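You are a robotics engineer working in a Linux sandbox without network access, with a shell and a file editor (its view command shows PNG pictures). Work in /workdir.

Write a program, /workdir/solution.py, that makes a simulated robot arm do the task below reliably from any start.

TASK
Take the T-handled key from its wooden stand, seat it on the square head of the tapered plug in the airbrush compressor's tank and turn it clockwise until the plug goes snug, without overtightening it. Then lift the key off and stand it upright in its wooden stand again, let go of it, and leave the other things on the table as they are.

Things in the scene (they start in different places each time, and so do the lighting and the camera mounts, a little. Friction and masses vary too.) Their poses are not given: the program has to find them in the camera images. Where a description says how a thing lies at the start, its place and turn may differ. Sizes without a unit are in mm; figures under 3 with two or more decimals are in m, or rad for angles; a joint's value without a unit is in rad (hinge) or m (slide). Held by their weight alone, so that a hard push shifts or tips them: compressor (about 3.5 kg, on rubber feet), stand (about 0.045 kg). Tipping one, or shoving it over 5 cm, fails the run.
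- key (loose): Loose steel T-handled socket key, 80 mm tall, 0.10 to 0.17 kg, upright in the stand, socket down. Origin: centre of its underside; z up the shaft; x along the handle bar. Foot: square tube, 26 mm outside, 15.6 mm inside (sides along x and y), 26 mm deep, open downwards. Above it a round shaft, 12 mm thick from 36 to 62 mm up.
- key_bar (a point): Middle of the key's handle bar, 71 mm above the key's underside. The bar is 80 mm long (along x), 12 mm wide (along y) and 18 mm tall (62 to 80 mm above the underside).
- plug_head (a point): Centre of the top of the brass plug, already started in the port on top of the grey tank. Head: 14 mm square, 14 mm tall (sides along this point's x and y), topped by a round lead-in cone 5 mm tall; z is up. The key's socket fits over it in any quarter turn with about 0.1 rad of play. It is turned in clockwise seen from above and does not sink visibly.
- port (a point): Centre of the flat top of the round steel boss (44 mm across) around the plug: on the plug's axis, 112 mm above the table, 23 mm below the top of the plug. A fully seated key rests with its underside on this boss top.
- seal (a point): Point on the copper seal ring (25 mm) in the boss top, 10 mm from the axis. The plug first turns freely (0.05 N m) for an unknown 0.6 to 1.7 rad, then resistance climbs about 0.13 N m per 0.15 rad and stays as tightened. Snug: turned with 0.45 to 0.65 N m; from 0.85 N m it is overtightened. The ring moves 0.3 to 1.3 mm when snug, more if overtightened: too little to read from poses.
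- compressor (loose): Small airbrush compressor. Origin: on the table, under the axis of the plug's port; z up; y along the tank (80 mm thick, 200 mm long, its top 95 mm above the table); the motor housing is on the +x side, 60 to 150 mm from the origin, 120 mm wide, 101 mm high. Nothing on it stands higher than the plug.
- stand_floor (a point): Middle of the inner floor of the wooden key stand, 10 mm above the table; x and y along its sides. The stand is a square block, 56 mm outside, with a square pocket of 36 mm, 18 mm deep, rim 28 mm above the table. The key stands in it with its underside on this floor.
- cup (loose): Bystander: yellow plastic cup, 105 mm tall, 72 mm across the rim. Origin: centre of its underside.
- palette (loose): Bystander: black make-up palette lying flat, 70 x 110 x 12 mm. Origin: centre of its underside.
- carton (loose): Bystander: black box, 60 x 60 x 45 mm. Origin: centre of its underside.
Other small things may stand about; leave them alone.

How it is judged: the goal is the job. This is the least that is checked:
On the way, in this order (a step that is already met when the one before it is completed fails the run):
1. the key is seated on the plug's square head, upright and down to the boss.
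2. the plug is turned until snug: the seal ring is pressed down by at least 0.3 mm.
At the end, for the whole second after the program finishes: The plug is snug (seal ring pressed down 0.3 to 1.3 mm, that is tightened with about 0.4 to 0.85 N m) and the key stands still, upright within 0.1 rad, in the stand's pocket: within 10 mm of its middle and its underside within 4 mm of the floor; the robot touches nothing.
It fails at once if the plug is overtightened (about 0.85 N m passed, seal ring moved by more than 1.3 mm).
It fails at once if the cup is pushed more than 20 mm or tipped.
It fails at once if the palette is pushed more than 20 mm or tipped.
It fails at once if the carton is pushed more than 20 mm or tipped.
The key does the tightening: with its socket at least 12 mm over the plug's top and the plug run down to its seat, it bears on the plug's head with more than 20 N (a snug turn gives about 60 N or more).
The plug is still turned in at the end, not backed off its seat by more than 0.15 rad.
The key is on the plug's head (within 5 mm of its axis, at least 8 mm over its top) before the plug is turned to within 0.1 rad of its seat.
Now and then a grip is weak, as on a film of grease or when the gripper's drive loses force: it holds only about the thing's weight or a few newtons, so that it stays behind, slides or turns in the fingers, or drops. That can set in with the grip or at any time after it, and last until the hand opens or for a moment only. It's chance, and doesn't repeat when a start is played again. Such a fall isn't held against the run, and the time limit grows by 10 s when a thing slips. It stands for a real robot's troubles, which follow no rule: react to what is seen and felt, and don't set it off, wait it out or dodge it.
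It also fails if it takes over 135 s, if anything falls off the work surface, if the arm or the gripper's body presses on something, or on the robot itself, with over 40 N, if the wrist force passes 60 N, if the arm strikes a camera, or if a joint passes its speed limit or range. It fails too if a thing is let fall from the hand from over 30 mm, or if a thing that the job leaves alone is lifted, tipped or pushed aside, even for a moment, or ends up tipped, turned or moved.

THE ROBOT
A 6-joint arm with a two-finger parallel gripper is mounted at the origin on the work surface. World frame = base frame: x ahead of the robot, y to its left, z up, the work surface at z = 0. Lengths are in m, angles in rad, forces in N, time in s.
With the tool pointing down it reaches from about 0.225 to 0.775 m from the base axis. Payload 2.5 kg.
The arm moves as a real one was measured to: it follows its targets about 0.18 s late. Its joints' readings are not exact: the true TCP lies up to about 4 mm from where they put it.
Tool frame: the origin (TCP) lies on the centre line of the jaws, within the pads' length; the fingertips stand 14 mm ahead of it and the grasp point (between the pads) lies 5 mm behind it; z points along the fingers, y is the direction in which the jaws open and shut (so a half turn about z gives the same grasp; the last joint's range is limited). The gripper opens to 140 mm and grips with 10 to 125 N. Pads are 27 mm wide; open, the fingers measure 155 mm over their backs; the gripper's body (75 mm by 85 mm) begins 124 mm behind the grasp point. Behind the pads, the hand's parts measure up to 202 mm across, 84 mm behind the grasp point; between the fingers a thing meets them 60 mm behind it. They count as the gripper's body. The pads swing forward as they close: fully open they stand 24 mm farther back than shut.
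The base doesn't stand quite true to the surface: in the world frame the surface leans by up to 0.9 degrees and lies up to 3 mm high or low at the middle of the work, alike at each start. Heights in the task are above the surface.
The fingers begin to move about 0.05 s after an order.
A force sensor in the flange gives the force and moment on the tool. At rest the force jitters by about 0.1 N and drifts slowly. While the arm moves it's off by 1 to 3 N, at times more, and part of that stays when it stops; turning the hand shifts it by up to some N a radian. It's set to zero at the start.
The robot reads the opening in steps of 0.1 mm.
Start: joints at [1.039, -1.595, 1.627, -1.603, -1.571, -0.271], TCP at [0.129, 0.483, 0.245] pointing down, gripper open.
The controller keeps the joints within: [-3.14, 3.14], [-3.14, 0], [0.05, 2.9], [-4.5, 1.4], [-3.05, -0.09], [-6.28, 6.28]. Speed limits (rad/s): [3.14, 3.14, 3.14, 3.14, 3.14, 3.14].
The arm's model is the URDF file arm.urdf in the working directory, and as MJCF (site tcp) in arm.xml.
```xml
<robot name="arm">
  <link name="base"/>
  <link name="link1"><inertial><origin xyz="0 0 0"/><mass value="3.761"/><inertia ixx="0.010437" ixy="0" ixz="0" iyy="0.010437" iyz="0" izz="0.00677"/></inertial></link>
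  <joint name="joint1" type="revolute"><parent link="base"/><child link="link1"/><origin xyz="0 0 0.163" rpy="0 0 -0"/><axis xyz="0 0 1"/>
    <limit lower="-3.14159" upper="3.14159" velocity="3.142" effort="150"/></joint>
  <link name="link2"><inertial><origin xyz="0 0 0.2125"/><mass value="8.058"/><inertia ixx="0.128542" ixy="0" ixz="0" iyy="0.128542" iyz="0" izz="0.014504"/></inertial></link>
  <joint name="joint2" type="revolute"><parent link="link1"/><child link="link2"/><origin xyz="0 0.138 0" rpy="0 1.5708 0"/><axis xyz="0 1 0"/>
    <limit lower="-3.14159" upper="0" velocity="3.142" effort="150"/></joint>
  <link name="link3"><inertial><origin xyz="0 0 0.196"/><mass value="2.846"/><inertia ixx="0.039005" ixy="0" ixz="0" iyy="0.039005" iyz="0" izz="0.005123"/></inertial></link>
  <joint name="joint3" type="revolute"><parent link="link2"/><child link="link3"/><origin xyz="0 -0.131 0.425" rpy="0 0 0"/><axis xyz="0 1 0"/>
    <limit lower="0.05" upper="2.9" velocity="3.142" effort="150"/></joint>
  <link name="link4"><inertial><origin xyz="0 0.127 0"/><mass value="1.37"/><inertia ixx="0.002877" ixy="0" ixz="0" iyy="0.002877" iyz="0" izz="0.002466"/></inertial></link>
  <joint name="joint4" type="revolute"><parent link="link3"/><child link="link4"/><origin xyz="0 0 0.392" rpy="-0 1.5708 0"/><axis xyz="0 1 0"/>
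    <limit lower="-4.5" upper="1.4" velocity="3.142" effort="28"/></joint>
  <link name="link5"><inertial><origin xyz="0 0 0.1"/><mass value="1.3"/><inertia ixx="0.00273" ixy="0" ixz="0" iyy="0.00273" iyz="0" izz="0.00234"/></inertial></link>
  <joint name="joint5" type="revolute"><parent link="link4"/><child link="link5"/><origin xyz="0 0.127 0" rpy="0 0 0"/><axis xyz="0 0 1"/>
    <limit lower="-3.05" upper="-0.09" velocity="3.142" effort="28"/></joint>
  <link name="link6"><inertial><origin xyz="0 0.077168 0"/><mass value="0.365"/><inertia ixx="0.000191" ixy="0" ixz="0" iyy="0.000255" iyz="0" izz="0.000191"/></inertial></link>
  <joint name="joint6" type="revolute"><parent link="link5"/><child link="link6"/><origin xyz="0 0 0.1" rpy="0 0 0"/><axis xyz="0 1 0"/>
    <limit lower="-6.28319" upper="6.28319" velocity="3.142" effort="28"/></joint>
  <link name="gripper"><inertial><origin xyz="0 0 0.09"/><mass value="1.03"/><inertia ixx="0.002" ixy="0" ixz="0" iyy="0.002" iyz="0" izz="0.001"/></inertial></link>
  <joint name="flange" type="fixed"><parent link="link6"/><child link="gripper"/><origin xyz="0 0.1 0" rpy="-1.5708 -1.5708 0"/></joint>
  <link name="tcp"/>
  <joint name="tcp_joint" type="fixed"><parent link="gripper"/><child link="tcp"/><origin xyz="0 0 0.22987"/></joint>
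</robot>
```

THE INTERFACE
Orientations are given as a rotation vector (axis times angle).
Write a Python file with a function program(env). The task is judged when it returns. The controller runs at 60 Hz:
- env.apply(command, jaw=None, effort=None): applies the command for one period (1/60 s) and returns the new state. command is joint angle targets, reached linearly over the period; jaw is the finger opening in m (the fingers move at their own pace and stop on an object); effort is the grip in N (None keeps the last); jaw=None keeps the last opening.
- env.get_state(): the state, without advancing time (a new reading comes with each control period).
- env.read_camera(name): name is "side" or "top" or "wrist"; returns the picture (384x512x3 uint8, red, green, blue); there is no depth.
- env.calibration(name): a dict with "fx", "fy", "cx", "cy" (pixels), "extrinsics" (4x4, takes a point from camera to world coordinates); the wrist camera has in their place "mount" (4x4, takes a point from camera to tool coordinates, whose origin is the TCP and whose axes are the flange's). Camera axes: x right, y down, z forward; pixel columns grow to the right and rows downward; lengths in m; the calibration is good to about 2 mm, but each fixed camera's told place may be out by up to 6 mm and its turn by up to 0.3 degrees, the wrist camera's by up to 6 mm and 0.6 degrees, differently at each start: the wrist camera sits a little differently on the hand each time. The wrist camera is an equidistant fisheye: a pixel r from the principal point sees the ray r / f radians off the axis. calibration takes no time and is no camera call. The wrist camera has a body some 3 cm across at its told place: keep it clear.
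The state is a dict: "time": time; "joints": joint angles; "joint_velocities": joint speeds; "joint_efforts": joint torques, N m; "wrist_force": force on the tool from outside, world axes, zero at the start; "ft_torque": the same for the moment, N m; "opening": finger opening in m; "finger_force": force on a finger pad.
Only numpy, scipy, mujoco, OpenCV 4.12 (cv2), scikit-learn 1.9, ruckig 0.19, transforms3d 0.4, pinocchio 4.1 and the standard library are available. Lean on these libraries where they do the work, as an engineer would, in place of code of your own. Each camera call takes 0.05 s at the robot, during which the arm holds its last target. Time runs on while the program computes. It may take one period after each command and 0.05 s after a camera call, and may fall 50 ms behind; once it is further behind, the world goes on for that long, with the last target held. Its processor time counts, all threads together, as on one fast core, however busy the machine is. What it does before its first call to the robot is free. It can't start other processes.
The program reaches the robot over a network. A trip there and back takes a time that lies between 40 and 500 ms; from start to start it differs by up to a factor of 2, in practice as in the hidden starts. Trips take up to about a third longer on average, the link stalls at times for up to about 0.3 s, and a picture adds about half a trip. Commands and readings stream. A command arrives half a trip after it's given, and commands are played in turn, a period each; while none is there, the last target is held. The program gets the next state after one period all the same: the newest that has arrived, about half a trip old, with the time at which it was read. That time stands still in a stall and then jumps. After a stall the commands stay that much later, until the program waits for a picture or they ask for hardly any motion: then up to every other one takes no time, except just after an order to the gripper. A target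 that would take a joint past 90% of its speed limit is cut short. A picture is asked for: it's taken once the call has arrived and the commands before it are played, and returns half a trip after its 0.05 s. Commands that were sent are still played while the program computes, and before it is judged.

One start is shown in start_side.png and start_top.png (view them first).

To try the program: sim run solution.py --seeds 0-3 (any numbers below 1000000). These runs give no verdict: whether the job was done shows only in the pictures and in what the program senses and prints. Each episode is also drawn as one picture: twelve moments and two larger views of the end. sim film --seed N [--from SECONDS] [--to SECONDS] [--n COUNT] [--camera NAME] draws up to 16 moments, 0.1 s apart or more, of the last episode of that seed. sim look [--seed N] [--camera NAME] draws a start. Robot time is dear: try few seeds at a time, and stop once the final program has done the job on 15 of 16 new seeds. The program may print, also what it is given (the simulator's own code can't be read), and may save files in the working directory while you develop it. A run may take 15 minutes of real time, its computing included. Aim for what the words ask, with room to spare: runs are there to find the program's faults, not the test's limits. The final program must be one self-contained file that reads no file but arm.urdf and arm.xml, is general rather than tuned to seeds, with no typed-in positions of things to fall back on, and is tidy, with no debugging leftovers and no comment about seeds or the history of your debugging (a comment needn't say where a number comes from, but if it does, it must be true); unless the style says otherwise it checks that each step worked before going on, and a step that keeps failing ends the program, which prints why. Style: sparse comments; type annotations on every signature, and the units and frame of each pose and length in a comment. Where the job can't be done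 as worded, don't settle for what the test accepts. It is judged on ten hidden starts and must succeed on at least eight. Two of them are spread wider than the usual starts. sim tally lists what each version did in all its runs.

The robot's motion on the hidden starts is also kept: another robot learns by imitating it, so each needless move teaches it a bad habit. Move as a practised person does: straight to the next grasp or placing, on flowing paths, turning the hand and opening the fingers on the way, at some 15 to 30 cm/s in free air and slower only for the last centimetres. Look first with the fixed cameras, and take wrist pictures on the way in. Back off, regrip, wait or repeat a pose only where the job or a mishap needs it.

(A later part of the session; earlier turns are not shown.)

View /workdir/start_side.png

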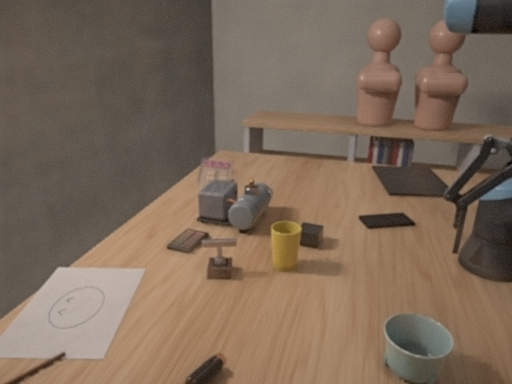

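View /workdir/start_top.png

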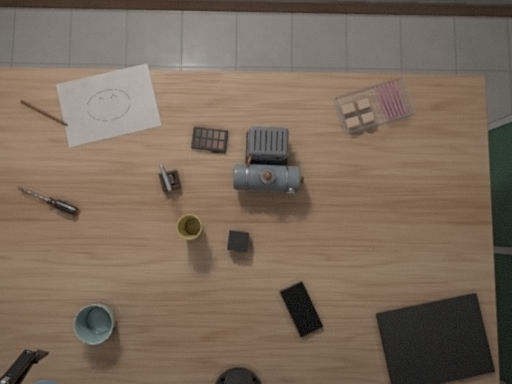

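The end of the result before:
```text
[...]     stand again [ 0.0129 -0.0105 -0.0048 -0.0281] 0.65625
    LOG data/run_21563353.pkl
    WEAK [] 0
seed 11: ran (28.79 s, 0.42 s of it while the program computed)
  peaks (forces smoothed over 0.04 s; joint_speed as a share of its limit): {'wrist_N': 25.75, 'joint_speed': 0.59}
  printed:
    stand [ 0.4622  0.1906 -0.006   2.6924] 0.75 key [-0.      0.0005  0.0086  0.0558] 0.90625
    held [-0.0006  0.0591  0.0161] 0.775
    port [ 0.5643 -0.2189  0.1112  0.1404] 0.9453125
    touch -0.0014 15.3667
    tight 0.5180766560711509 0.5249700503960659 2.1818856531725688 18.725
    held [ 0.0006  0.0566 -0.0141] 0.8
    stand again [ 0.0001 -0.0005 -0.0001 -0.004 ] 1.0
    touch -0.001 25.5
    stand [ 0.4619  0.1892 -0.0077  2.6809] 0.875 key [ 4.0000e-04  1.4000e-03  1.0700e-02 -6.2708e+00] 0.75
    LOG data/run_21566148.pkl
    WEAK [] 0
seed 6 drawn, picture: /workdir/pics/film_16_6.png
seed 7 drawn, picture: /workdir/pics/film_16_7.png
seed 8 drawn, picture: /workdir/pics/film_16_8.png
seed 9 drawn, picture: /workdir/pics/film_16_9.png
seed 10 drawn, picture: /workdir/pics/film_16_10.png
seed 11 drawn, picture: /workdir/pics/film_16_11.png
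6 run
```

```bash
cd /workdir; cat > dev/t10.py <<'E'
from replay import *
ts=[]
for r,i in (('0012',1),('3353',1),('3353',3),('4018',4),('2179',4),('2944',1)):
    d=load(glob.glob('data/run_2156*%s.pkl'%r)[0]);v=d['V'][i];_,st=survey(d['top']);g=st[0]
    s,a=fit_stand(v,g,0.02,0.4);print(r,g,s,a)
    pl=[(T4(s),box(.028,.028,.028),(0,255,0)),(T4(s),box(.028,.028,0),(0,255,255))]
    ts+=[tile(v,s[:3]+[0,0,.04],pl,80,3),tile(v,s[:3]+[0,0,.04],[],80,3,img=v.greyness()*2+50)]
sheet(ts,'data/a.png')
E
python dev/t10.py; python dev/show.py 62944
```

View /workdir/data/a.png

View /workdir/data/m2.png

```text
0012 [0.44 0.17 0.   2.95] [ 0.45  0.17 -0.    2.84] 0.34375
3353 [0.42 0.13 0.   0.39] [ 0.41  0.13 -0.01  0.4 ] 0.71875
3353 [0.42 0.13 0.   0.39] [0.43 0.12 0.   0.4 ] 0.53125
4018 [0.49 0.2  0.   2.75] [ 0.49  0.2  -0.01  2.93] 0.8125
2179 [ 0.51 -0.2   0.    0.39] [ 0.5  -0.2  -0.    0.49] 0.8125
2944 [ 0.51 -0.25  0.    0.39] [ 0.51 -0.25 -0.    0.38] 0.875
```

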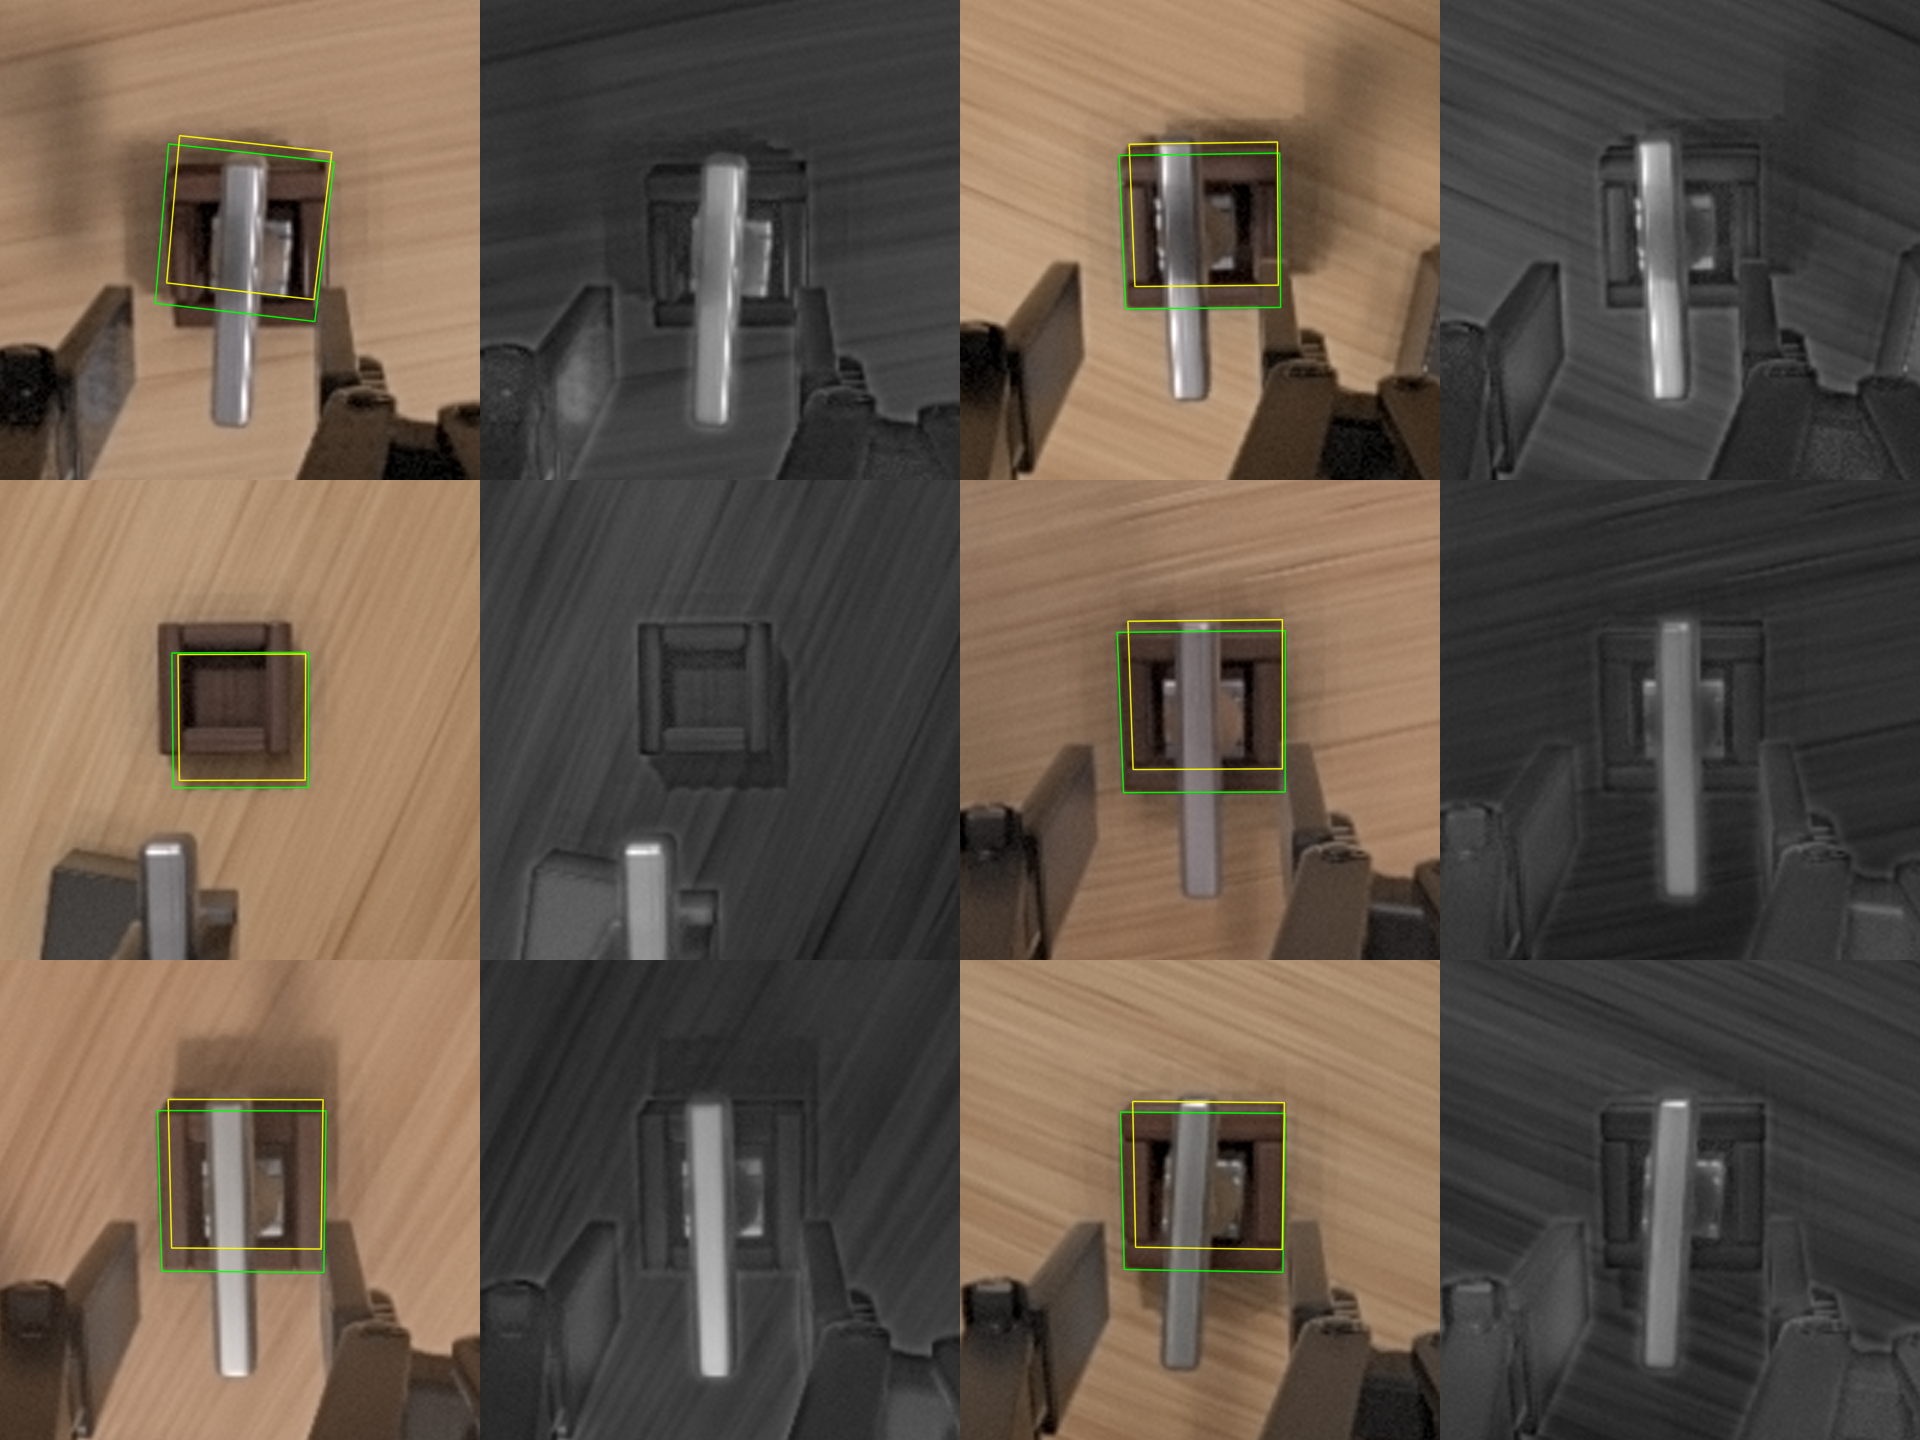

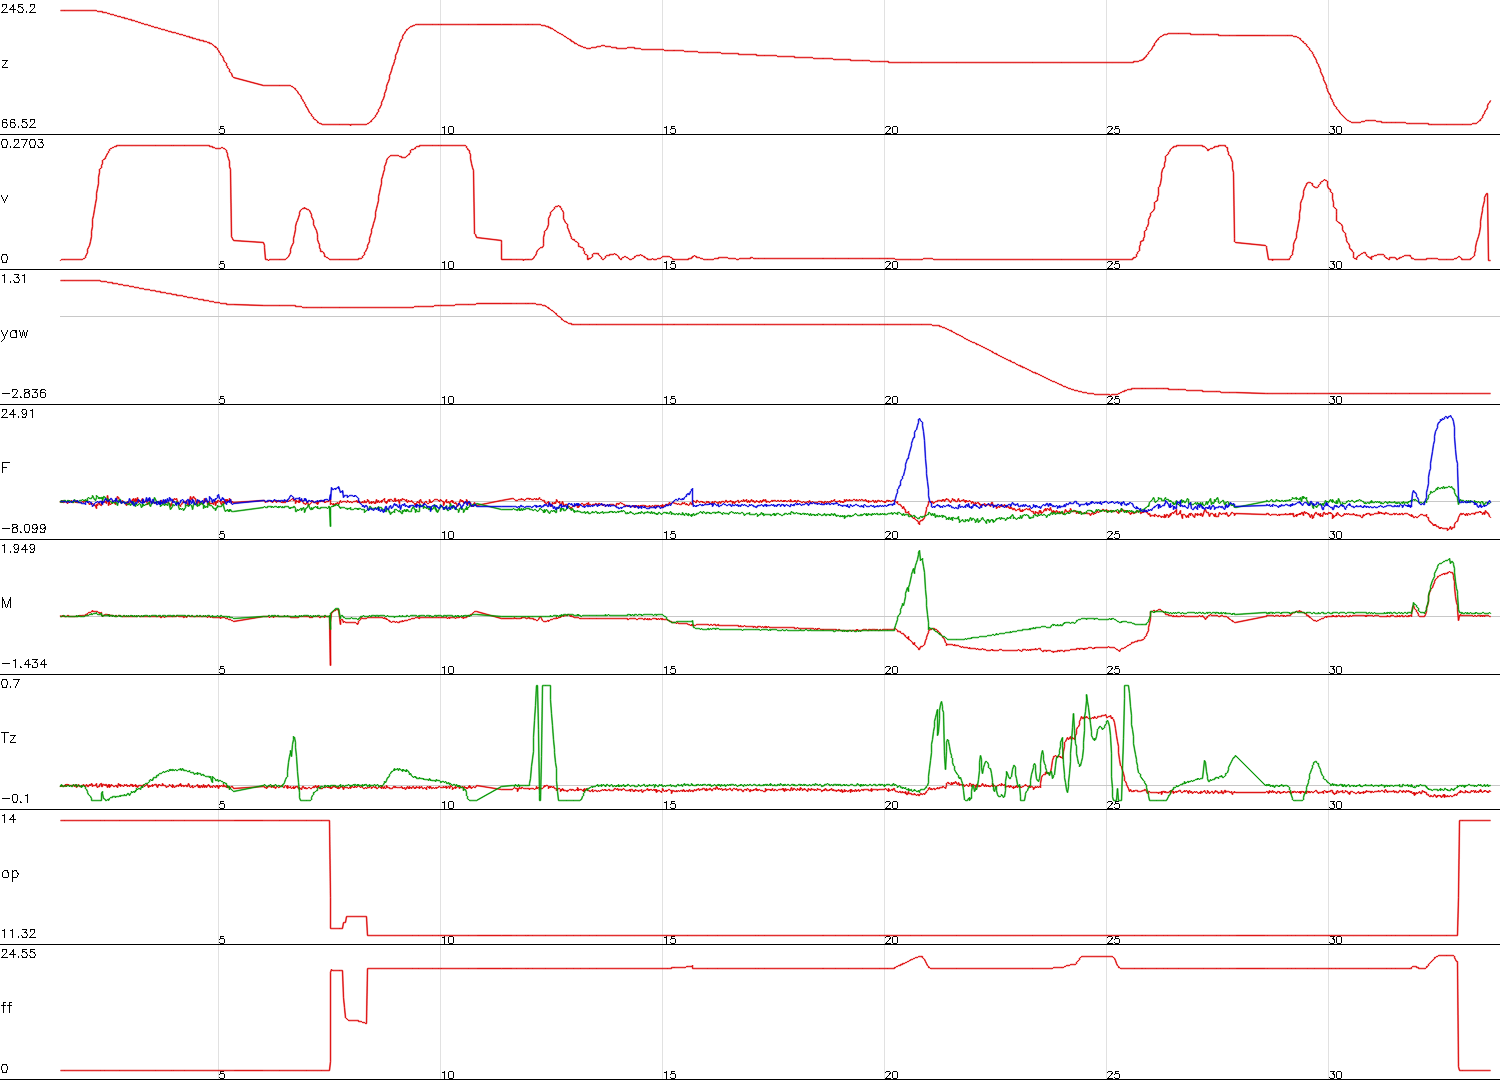

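```bash
cd /workdir; cat > dev/t10.py <<'E'
from replay import *
ts=[]
for f in sorted(glob.glob('data/run_*')):
  d=load(f);_,st=survey(d['top']);g=st[0]
  for i in (1,3):
    if i>=len(d['V']) or ('0012' in f and i>1): continue
    v=d['V'][i];I=cv2.GaussianBlur(v.image,(0,0),1.2)+5;w=np.median(I[::8,::8].reshape(-1,3),0)
    red=np.log(I[...,0]/I[...,1]*w[1]/w[0]);r2=np.log(I[...,0]*I[...,2]/I[...,1]**2*w[1]**2/w[0]/w[2])
    ts+=[tile(v,g[:3]+[0,0,.02],[],50,2),tile(v,g[:3]+[0,0,.02],[],50,2,img=red*600+80),tile(v,g[:3]+[0,0,.02],[],50,2,img=r2*500+60)]
sheet(ts,'data/a.png',9)
E
python dev/t10.py; python dev/show.py 63353 23.5 25
```

View /workdir/data/a.png

View /workdir/data/m2.png

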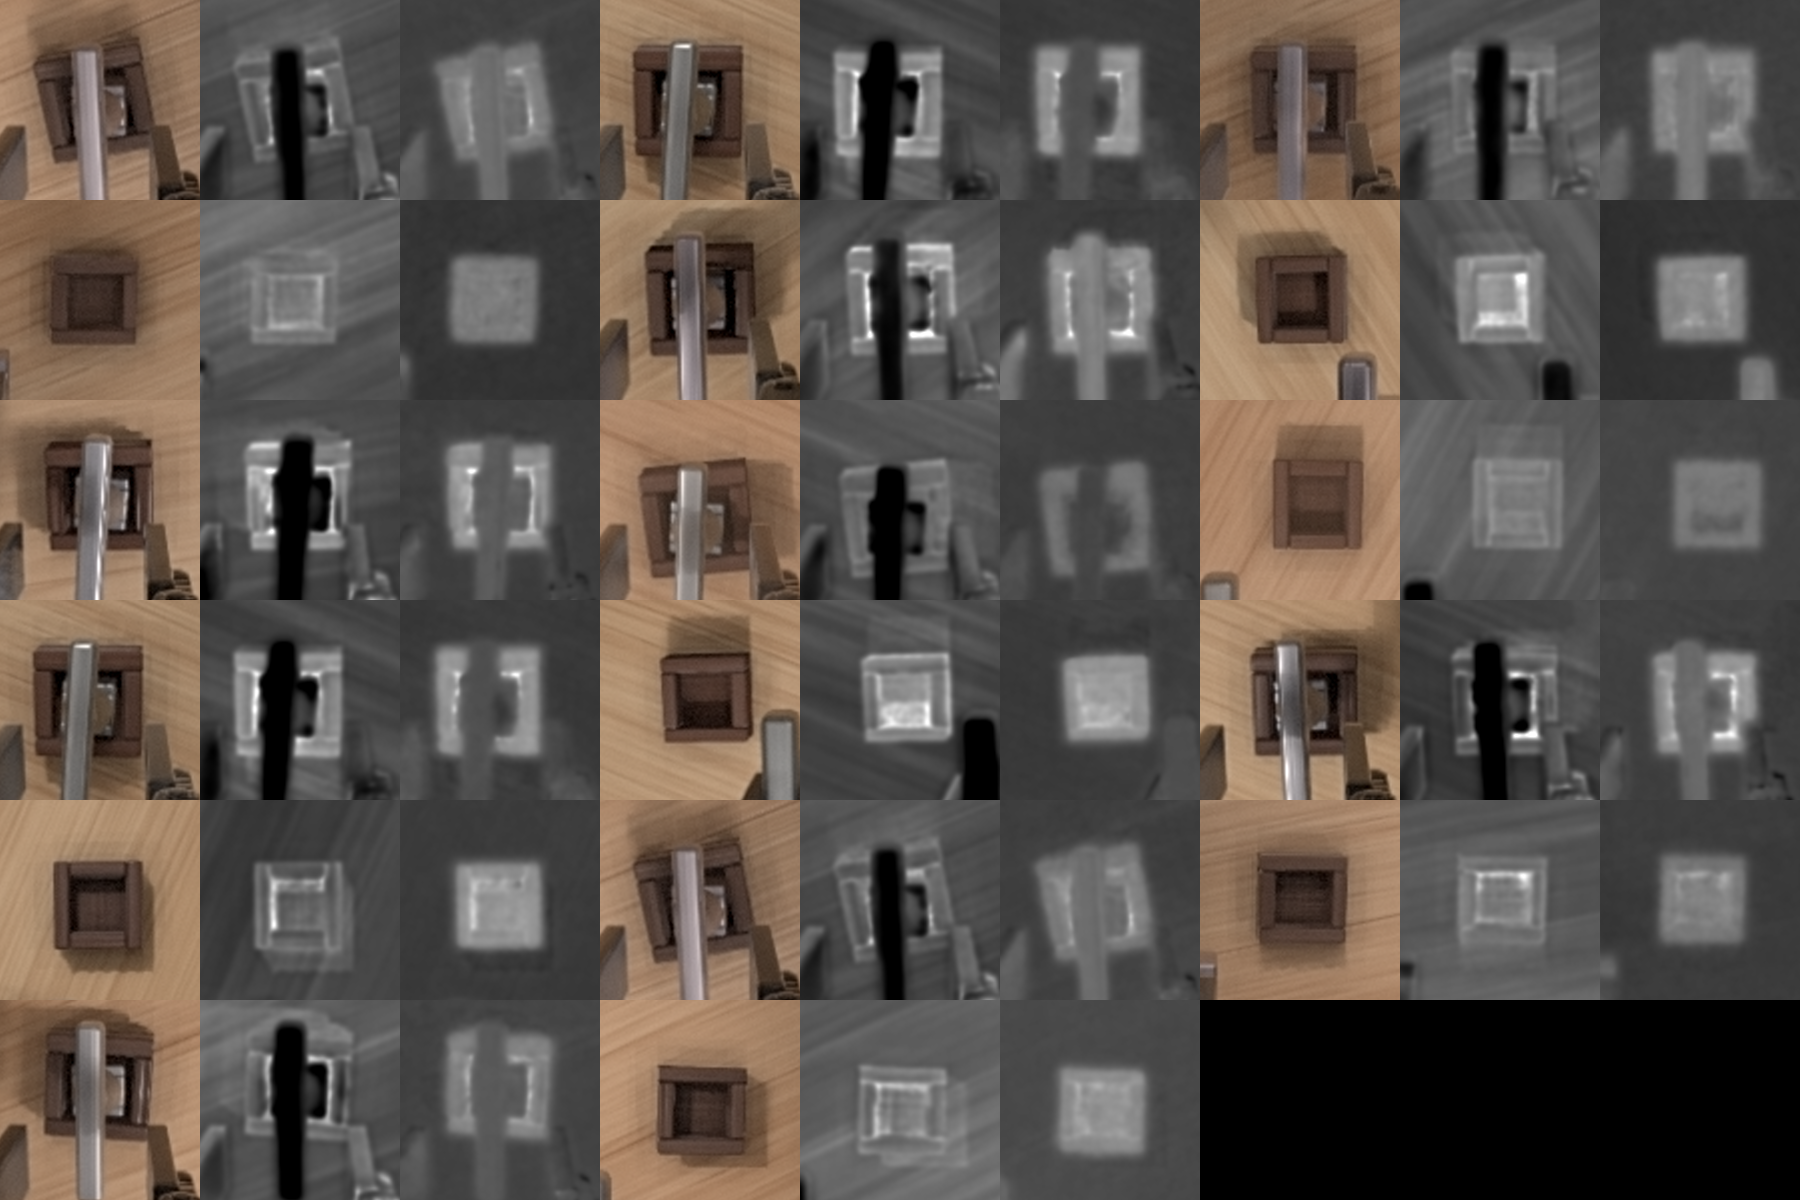

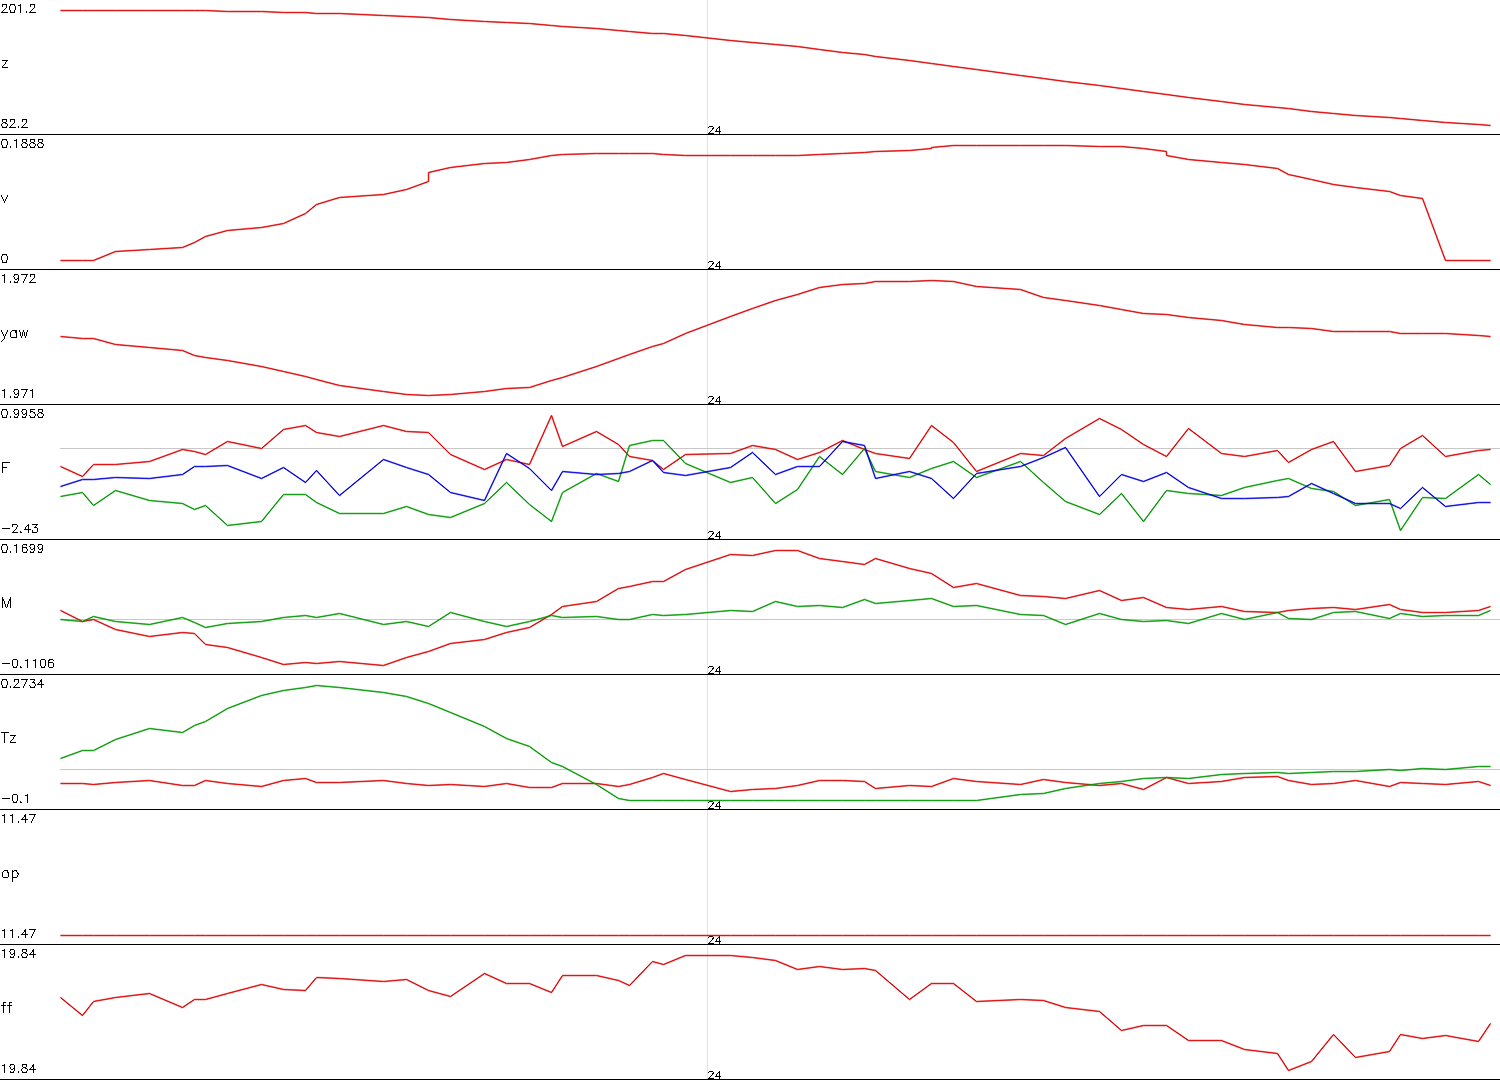

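```bash
cd /workdir; python - <<'E'
s=open('dev/see.py').read()
s=s.replace('''

def grid(''','''
    def purpleness(self) -> Array:
        """Even on the table, whatever its grain or shadows, and higher on the stand's darker wood."""
        red, green, blue = cv2.split(np.log(cv2.GaussianBlur(self.image, (0, 0), 1.2) + 5))
        return red + blue - 2 * green


def grid(''')
a=s.index("    place, found = fit_edges(view, cv2.GaussianBlur(view.image[..., 0]");b=s.index("def fit_key")
s=s[:a]+'''    sigma = np.array([0.01, 0.01, 1e-5, 1e-5, 1e-5, 0.2])
    place, found = fit_edges(view, -view.purpleness(), edges, start, shifts, sigma, 0.012)
    sigma[2] = 0.003
    place, _ = fit_edges(view, view.brightness(), edges, place, [STILL] * 6, sigma, 10.0, (2, 2, 2))
    return place[[0, 1, 2, 5]], found


'''+s[b:]
s=s.replace("contrast: float) -> tuple","contrast: float, reaches: tuple[int, ...] = (5, 3, 2, 2)) -> tuple").replace("for reach in (5, 3, 2, 2):","for reach in reaches:").replace("abs(miss) < 1.0","abs(miss) < 1.5")
s=s.replace("GRIP = 18.0","GRIP = 20.0")
open('dev/see.py','w').write(s)
s=open('dev/act.py').read()
s=s.replace("speed = np.clip((self.hand[2] - self.measured()[2] + lead) / 0.04, -0.02, 0.015)","speed = np.clip((self.hand[2] - self.measured()[2] + lead) / 0.06, 0.0 if lead >= FEEL_LEAD else -0.02, 0.012)")
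open('dev/act.py','w').write(s)
E
cat dev/see.py dev/act.py > solution.py
cat > dev/t11.py <<'E'
from replay import *
for f in sorted(glob.glob('data/run_*')):
  d=load(f);_,st=survey(d['top']);g=st[0];s0=None
  for i,v in enumerate(d['V']):
    if i==0: continue
    T=fk(d['W'][i]['st']['joints']);op=d['W'][i]['st']['opening'];yaw=np.arctan2(T[1,0],T[0,0])
    if np.linalg.norm(T[:2,3]-g[:2])>.11:
        if op>.03:
            gg=np.r_[T[:2,3],0,yaw];s,a=fit_stand(v,gg,.02,.4);print('   none',round(a,2),round(fit_key(v,np.r_[s[:2],.01,yaw],.008,.4)[1],2))
        continue
    s,a=fit_stand(v,g if s0 is None else s0,0.02,0.4)
    if s0 is None: s0=s
    k,b=fit_key(v,np.r_[s[:2],s[2]+.01,yaw],.008,.4);k[3]=wrap(k[3]-s[3],np.pi/2)+s[3]
    print(f[-9:-4],i,(s-s0)*1e3 if i>1 else s*1e3,round(a,2),(k-s)*1e3 if op>.03 else 'empty',round(b,2))
E
python dev/t11.py
```

```text
31349 1 [ 493.38  203.79   -6.39 2929.16] 0.38 [  -1.21    0.35   10.28 -137.7 ] 0.88
32511 1 [ 505.24 -246.88   -3.36  379.36] 0.44 [  1.66   0.79  10.89 -66.65] 0.88
32944 1 [ 540.12  311.16   -8.97 2751.11] 0.38 [  1.22   2.67  10.94 -21.74] 0.97
32944 3 [  3.3   -1.51  -5.74 -19.09] 0.84 empty 0.31
32944 4 [ 1.3  -2.75 -1.85 -3.63] 0.66 [  1.58   3.53  10.98 -18.18] 0.88
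33183 1 [ 571.21 -311.83   -3.5  2585.43] 0.47 [ 2.95  0.65 11.07  3.1 ] 0.94
33183 3 [ 0.29 -1.32  2.13  3.37] 0.66 empty 0.38
33183 4 [ 0.68 -0.45  2.29  2.18] 0.53 [ 0.32  0.49 10.02  6.95] 1.0
60012 1 [ 440.71  164.9    -6.32 2973.49] 0.31 [ -0.57  -0.22   8.62 -89.59] 0.88
   none 0.34 0.31
   none 0.25 0.34
62179 1 [ 494.56 -204.03   -4.05  490.07] 0.47 [   0.59    1.45   10.96 -139.86] 1.0
62179 3 [ 0.27 -0.18  0.83  0.54] 0.69 empty 0.34
62179 4 [ 1.25  1.08  1.88 -3.11] 0.75 [ 0.76  0.22 10.93 19.68] 0.78
62944 1 [ 505.41 -246.93   -2.91  377.28] 0.5 [  1.63   0.77  11.11 -69.5 ] 0.94
62944 3 [ 1.98 -2.29 -1.94  4.86] 0.5 empty 0.72
62944 4 [ 2.02 -0.38  0.12  1.84] 0.5 [ 0.63 -0.32 11.34  0.64] 0.78
63353 1 [418.33 129.81   0.3  441.  ] 0.47 [  0.33   3.25   9.45 -14.92] 0.75
63353 3 [ -2.95  -1.24  -4.8  -45.7 ] 0.5 empty 0.5
64018 1 [ 493.24  203.86   -6.54 2930.67] 0.41 [  -1.07    0.32   10.49 -137.85] 0.88
64018 3 [ 2.9  -1.25 -2.18 -9.17] 0.56 empty 0.41
64018 4 [ 0.38 -1.33 -0.69 -0.09] 0.62 [ -0.43   2.88  10.7  -19.33] 0.94
64018 5 [ 0.89 -1.58 -1.82  0.07] 0.47 [-0.13  2.91 11.56 -7.92] 0.94
64018 6 [ 1.71 -0.82 -2.36 -5.82] 0.66 empty 0.25
64018 7 [ 1.27 -0.15 -2.09 -2.66] 0.53 [ 1.2  -0.12  9.92  0.86] 0.94
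66148 1 [ 462.03  190.74   -6.45 2691.16] 0.53 [ 0.06  0.49  8.74 56.6 ] 0.94
66148 3 [ 0.24 -0.65  0.22 -2.55] 0.62 empty 0.53
66148 4 [ -0.16  -1.52  -1.28 -11.04] 0.53 [ 0.44  1.42 10.77 13.79] 0.88
```

```bash
cd /workdir; python - <<'E'
s=open('dev/see.py').read()
a=s.index("def fit_edges(");b=s.index("def ring_mean")
s=s[:a]+'''def span(half: float, step: float) -> Array:
    return np.arange(-round(half / step), round(half / step) + 1) * step


class Edges:
    """A rigid edge model on one view. Its places are (m, rotation vector) in the view's parent frame.

    The channels it is matched to are darker inside the edges than outside.
    """

    def __init__(self, view: View, edges: Array) -> None:
        along = np.linspace(0, 1, 8)[:, None, None]
        self.view = view
        self.points = (edges[:, 0] + along * (edges[:, 1] - edges[:, 0])).reshape(-1, 3)
        self.ahead = self.points + 1e-3 * np.tile(edges[:, 1] - edges[:, 0], (len(along), 1))

    def pixels(self, place: Array) -> Array:
        return self.view.project(moved(frame(place), self.points))

    def normals(self, place: Array) -> Array:
        tangent = self.view.project(moved(frame(place), self.ahead)) - self.pixels(place)
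        return tangent[:, ::-1] * [1, -1] / np.linalg.norm(tangent, axis=1, keepdims=True)

    def search(self, channel: Array, guess: Array, cap: float, **spans: Array) -> tuple[Array, float]:
        """The best place among offsets x, y, z (m) and yaw (rad) from a guess, and its contrast as a share of `cap`."""
        tries = guess + np.array(list(product(*(spans.get(axis, [0]) for axis in ("x", "y", "z", "roll", "pitch", "yaw")))))
        smooth, at, out = cv2.GaussianBlur(channel, (0, 0), 1.2), self.pixels(tries), 2.5 * self.normals(guess)
        scores = np.tanh((lookup(smooth, at + out) - lookup(smooth, at - out)) / cap).mean(1)
        return tries[scores.argmax()], float(scores.max())

    def refine(self, channel: Array, start: Array, sigma: list[float], contrast: float,
               reaches: tuple[int, ...] = (3, 2, 2)) -> tuple[Array, float]:
        """The place that fits the nearest edges, held to `start` within `sigma`, and the share of edges found."""
        place, rows, stiffness = start, np.arange(len(self.points)), np.array(sigma) ** -2.0
        channel = cv2.GaussianBlur(channel, (0, 0), 0.6)
        for reach in reaches:
            at, out = self.pixels(place), self.normals(place)
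            offsets = span(reach + 0.5, 0.25)
            profile = lookup(channel, at[:, None] + out[:, None] * offsets[:, None])
            slope = profile[:, 4:] - profile[:, :-4]
            peak = np.clip(slope.argmax(1), 2, slope.shape[1] - 3)
            before, top, after = slope[rows, peak - 2], slope[rows, peak], slope[rows, peak + 2]
            shift = offsets[peak + 2] + np.clip(0.25 * (before - after) / np.minimum(before - 2 * top + after, -1e-6), -0.5, 0.5)
            weight = np.clip(top / contrast, 0, 1)
            for _ in range(3):
                near = self.pixels(place + np.vstack([np.zeros(6), 1e-6 * np.eye(6)]))
                miss = ((near[0] - at) * out).sum(1) - shift
                jacobian = ((near[1:] - near[0]) * out).sum(2) / 1e-6
                trust = weight ** 2 / ((0.15 * reach) ** 2 + miss ** 2)
                place = place - np.linalg.solve((jacobian * trust) @ jacobian.T + np.diag(stiffness),
                                                jacobian @ (trust * miss) + (place - start) * stiffness)
        return place, float(np.mean((abs(miss) < 1.5) & (weight > 0.3)))


def true_mount(view: View) -> tuple[Array, float]:
    """Wrist camera to tool frame (4x4, m), corrected by where the open fingers are seen, and the share seen."""
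    told = view.lens["mount"]
    hand = Edges(View(view.image, view.lens, told, True), HAND_EDGES)
    place, _ = hand.search(view.brightness(), np.zeros(6), 45.0, x=span(0.0075, 0.0015), y=span(0.0075, 0.0015), z=span(0.006, 0.003))
    place, found = hand.refine(view.brightness(), place, [0.004] * 3 + [0.007] * 3, 15.0, (5, 3, 2, 2))
    return np.linalg.inv(frame(place)) @ told, found


def fit_stand(view: View, guess: Array, reach: float) -> tuple[Array, float]:
    """The stand's underside (x, y, z in m, yaw in rad; world) within `reach` (m) of a guess, and how well it shows."""
    start = np.r_[guess[:3], 0, 0, guess[3]]
    camera = moved(np.linalg.inv(frame(start)), view.pose[None, :3, 3])[0]
    edges = outline([(0.028, 0.028, 0), (0.028, -0.028, 0), (-0.028, -0.028, 0), (-0.028, 0.028, 0)])
    for edge in edges:
        middle = edge.mean(0)
        edge[:] = middle + 0.85 * (edge - middle)
        edge[:, 2] = 0.0 if (camera - middle) @ middle > 0 else STAND_RIM
    stand = Edges(view, edges)
    place, clear = stand.search(-view.purpleness(), start, 0.1, x=span(reach, 0.002), y=span(reach, 0.002), yaw=span(0.4, 0.07))
    place, _ = stand.refine(view.brightness(), place, [0.01, 0.01, 0.003, FIXED, FIXED, 0.2], 10.0)
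    return place[[0, 1, 2, 5]], clear


def bar_edges(front: float, back: float) -> Array:
    """Ends of the bar's flat top, and its sides between two x; m, key frame."""
    x, y = 0.0382, 0.0047
    edges = [[(back, y), (front, y)], [(x, 0.003), (x, -0.003)], [(front, -y), (back, -y)], [(-x, -0.003), (-x, 0.003)]]
    return np.dstack([edges, np.full((4, 2), BAR_TOP)])


def fit_key(view: View, guess: Array, reach: float, turn: float) -> tuple[Array, float]:
    """The upright key's underside (x, y, z in m, yaw in rad; world) near a guess, and how well it shows."""
    bar, channel = Edges(view, bar_edges(0.035, -0.035)), -view.greyness()
    place, clear = bar.search(channel, np.r_[guess[:3], 0, 0, guess[3]], 20.0, x=span(reach, 0.0015), y=span(reach, 0.0015), yaw=span(turn, 0.05))
    place, _ = bar.refine(channel, place, [0.01, 0.01, 0.0006, FIXED, FIXED, 0.2], 5.0)
    return place[[0, 1, 2, 5]], clear


def fit_held(view: View, mount: Array, guess: Array) -> tuple[Array, float]:
    """The key in the fingers: its bar's shift (m) and tip (rad) along and about the tool's axes, and its hang (m)
    below the TCP, as (shift, hang, tip); and the share of its edges found."""
    edges = np.vstack([bar_edges(0.035, 0.020), [[(0.0125, -0.008, 0.026), (0.0125, -0.011, 0.026)]]]) - [0, 0, BAR_MIDDLE]
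    edges[3, :, 1] = 0.002, 0.0035  # a finger hides the rest of the rear end
    key, channel = Edges(View(view.image, view.lens, np.diag([1.0, -1, -1, 1]) @ mount, True), edges), -view.greyness()
    place, _ = key.search(channel, np.array([guess[0], 0, BAR_MIDDLE - guess[1], 0, guess[2], 0]), 15.0, z=span(0.03, 0.002))
    place, found = key.refine(channel, place, [0.0003, 0.0002, 0.01, FIXED, 0.01, 0.002], 5.0, (5, 3, 2, 2))
    return np.array([place[0], BAR_MIDDLE - place[2], place[4]]), found


'''+s[b:]
s=s.replace("""fit_edges(view, -view.brightness(), rim, np.r_[port[:3], 0, 0, 0], [STILL] * 6,
                            np.array([0.01, 0.01, 0.01, 1e-5, 1e-5, 1e-5]), 10.0)""","""Edges(view, rim).refine(-view.brightness(), np.r_[port[:3], 0, 0, 0], [0.01] * 3 + [FIXED] * 3, 10.0)""")
s=s.replace("return cv2.GaussianBlur(self.image.mean(2), (0, 0), 0.6)","return self.image.mean(2)").replace("ATTEMPTS = 6","ATTEMPTS = 6\nFIXED = 1e-5  # the spread of a number that a fit must not change")
s=s.replace("    offsets = np.arange(-round(half / step), round(half / step) + 1) * step\n    return np.stack(np.meshgrid(offsets, offsets,","    return np.stack(np.meshgrid(span(half, step), span(half, step),")
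open('dev/see.py','w').write(s)
s=open('dev/act.py').read()
s=s.replace("""        view = self.arm.picture("wrist", 0)
        self.arm.mount, found = true_mount(view.image, view.lens)""","""        self.arm.mount, found = true_mount(self.arm.picture("wrist", 0))""").replace("self.stand, 0.02, 0.4)","self.stand, 0.02)").replace("self.stand, 0.02, 0.16)","self.stand, 0.02)")
open('dev/act.py','w').write(s)
E
sed -i "s/true_mount(W\[0\]\['im'\].astype('f4'),c\['wrist'\])/true_mount(View(W[0]['im'].astype('f4'),c['wrist'],None,True))/" dev/replay.py; sed -i 's/,.02,.4)/,.02)/; s/,0.02,0.4)/,0.02)/' dev/t11.py
cat dev/see.py dev/act.py > solution.py; python dev/t11.py
```

```text
31349 1 [ 493.35  203.74   -6.21 2930.78] 0.5 [  -1.18    0.39   10.24 -139.11] 0.92
32511 1 [ 505.24 -246.89   -3.44  377.44] 0.68 [  1.85   0.87  10.69 -66.1 ] 0.85
32944 1 [ 540.19  311.07   -8.6  2750.91] 0.56 [  1.44   3.24  10.91 -39.4 ] 0.85
32944 3 [  3.24  -1.36  -6.03 -17.75] 0.72 empty 0.13
32944 4 [ 1.23 -2.66 -2.11 -3.93] 0.63 [  1.49   3.56  11.08 -17.44] 0.75
33183 1 [ 571.2  -311.83   -3.48 2584.64] 0.64 [ 3.    0.72 11.2  -0.14] 0.85
33183 3 [ 0.3  -1.33  2.16  4.28] 0.79 empty 0.09
33183 4 [ 0.71 -0.45  2.3   1.87] 0.72 [0.32 0.48 9.98 7.57] 0.85
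60012 1 [ 440.46  164.95   -6.78 2970.19] 0.61 [ -0.37  -0.25   8.84 -87.68] 0.89
   none 0.18 0.34
   none 0.09 0.18
62179 1 [ 494.56 -203.99   -4.13  490.91] 0.48 [   0.53    1.44   10.93 -141.25] 0.89
62179 3 [ 0.31 -0.22  1.02 -0.15] 0.6 empty 0.06
62179 4 [ 1.27  1.07  1.78 -4.4 ] 0.46 [ 0.15 -0.08 10.78 -4.03] 0.96
62944 1 [ 505.41 -246.93   -2.93  377.08] 0.68 [  1.77   0.86  10.93 -68.27] 0.85
62944 3 [ 2.   -2.3  -2.    5.81] 0.8 empty 0.14
62944 4 [ 2.09 -0.41 -0.13  1.27] 0.68 [ 0.96 -0.13 11.4   1.71] 0.93
63353 1 [414.93 129.04  -6.8  402.78] 0.55 [ 1.23  3.39 10.46 22.66] 0.93
63353 3 [ 0.3  -0.43  0.31 -9.52] 0.82 empty 0.1
64018 1 [ 493.23  203.87   -6.27 2930.03] 0.5 [  -1.04    0.29   10.34 -137.29] 0.92
64018 3 [  2.91  -1.4   -1.81 -11.59] 0.62 empty 0.1
64018 4 [ 0.42 -1.38 -1.08  0.51] 0.58 [ -0.46   2.83  10.64 -11.84] 0.84
64018 5 [ 0.88 -1.63 -1.97 -0.76] 0.57 [-0.09  2.94 11.47 -6.3 ] 0.84
64018 6 [ 1.72 -0.8  -2.57 -5.04] 0.63 empty 0.05
64018 7 [ 1.27 -0.19 -2.13 -1.39] 0.54 [ 1.19 -0.15  9.98 -0.04] 0.84
66148 1 [ 462.02  190.71   -6.45 2690.96] 0.54 [ 0.05  0.49  8.74 56.9 ] 0.9
66148 3 [ 0.24 -0.65  0.28 -3.86] 0.7 empty 0.11
66148 4 [ -0.15  -1.48  -1.32 -10.08] 0.57 [ 0.43  1.44 10.8  13.09] 0.87
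```

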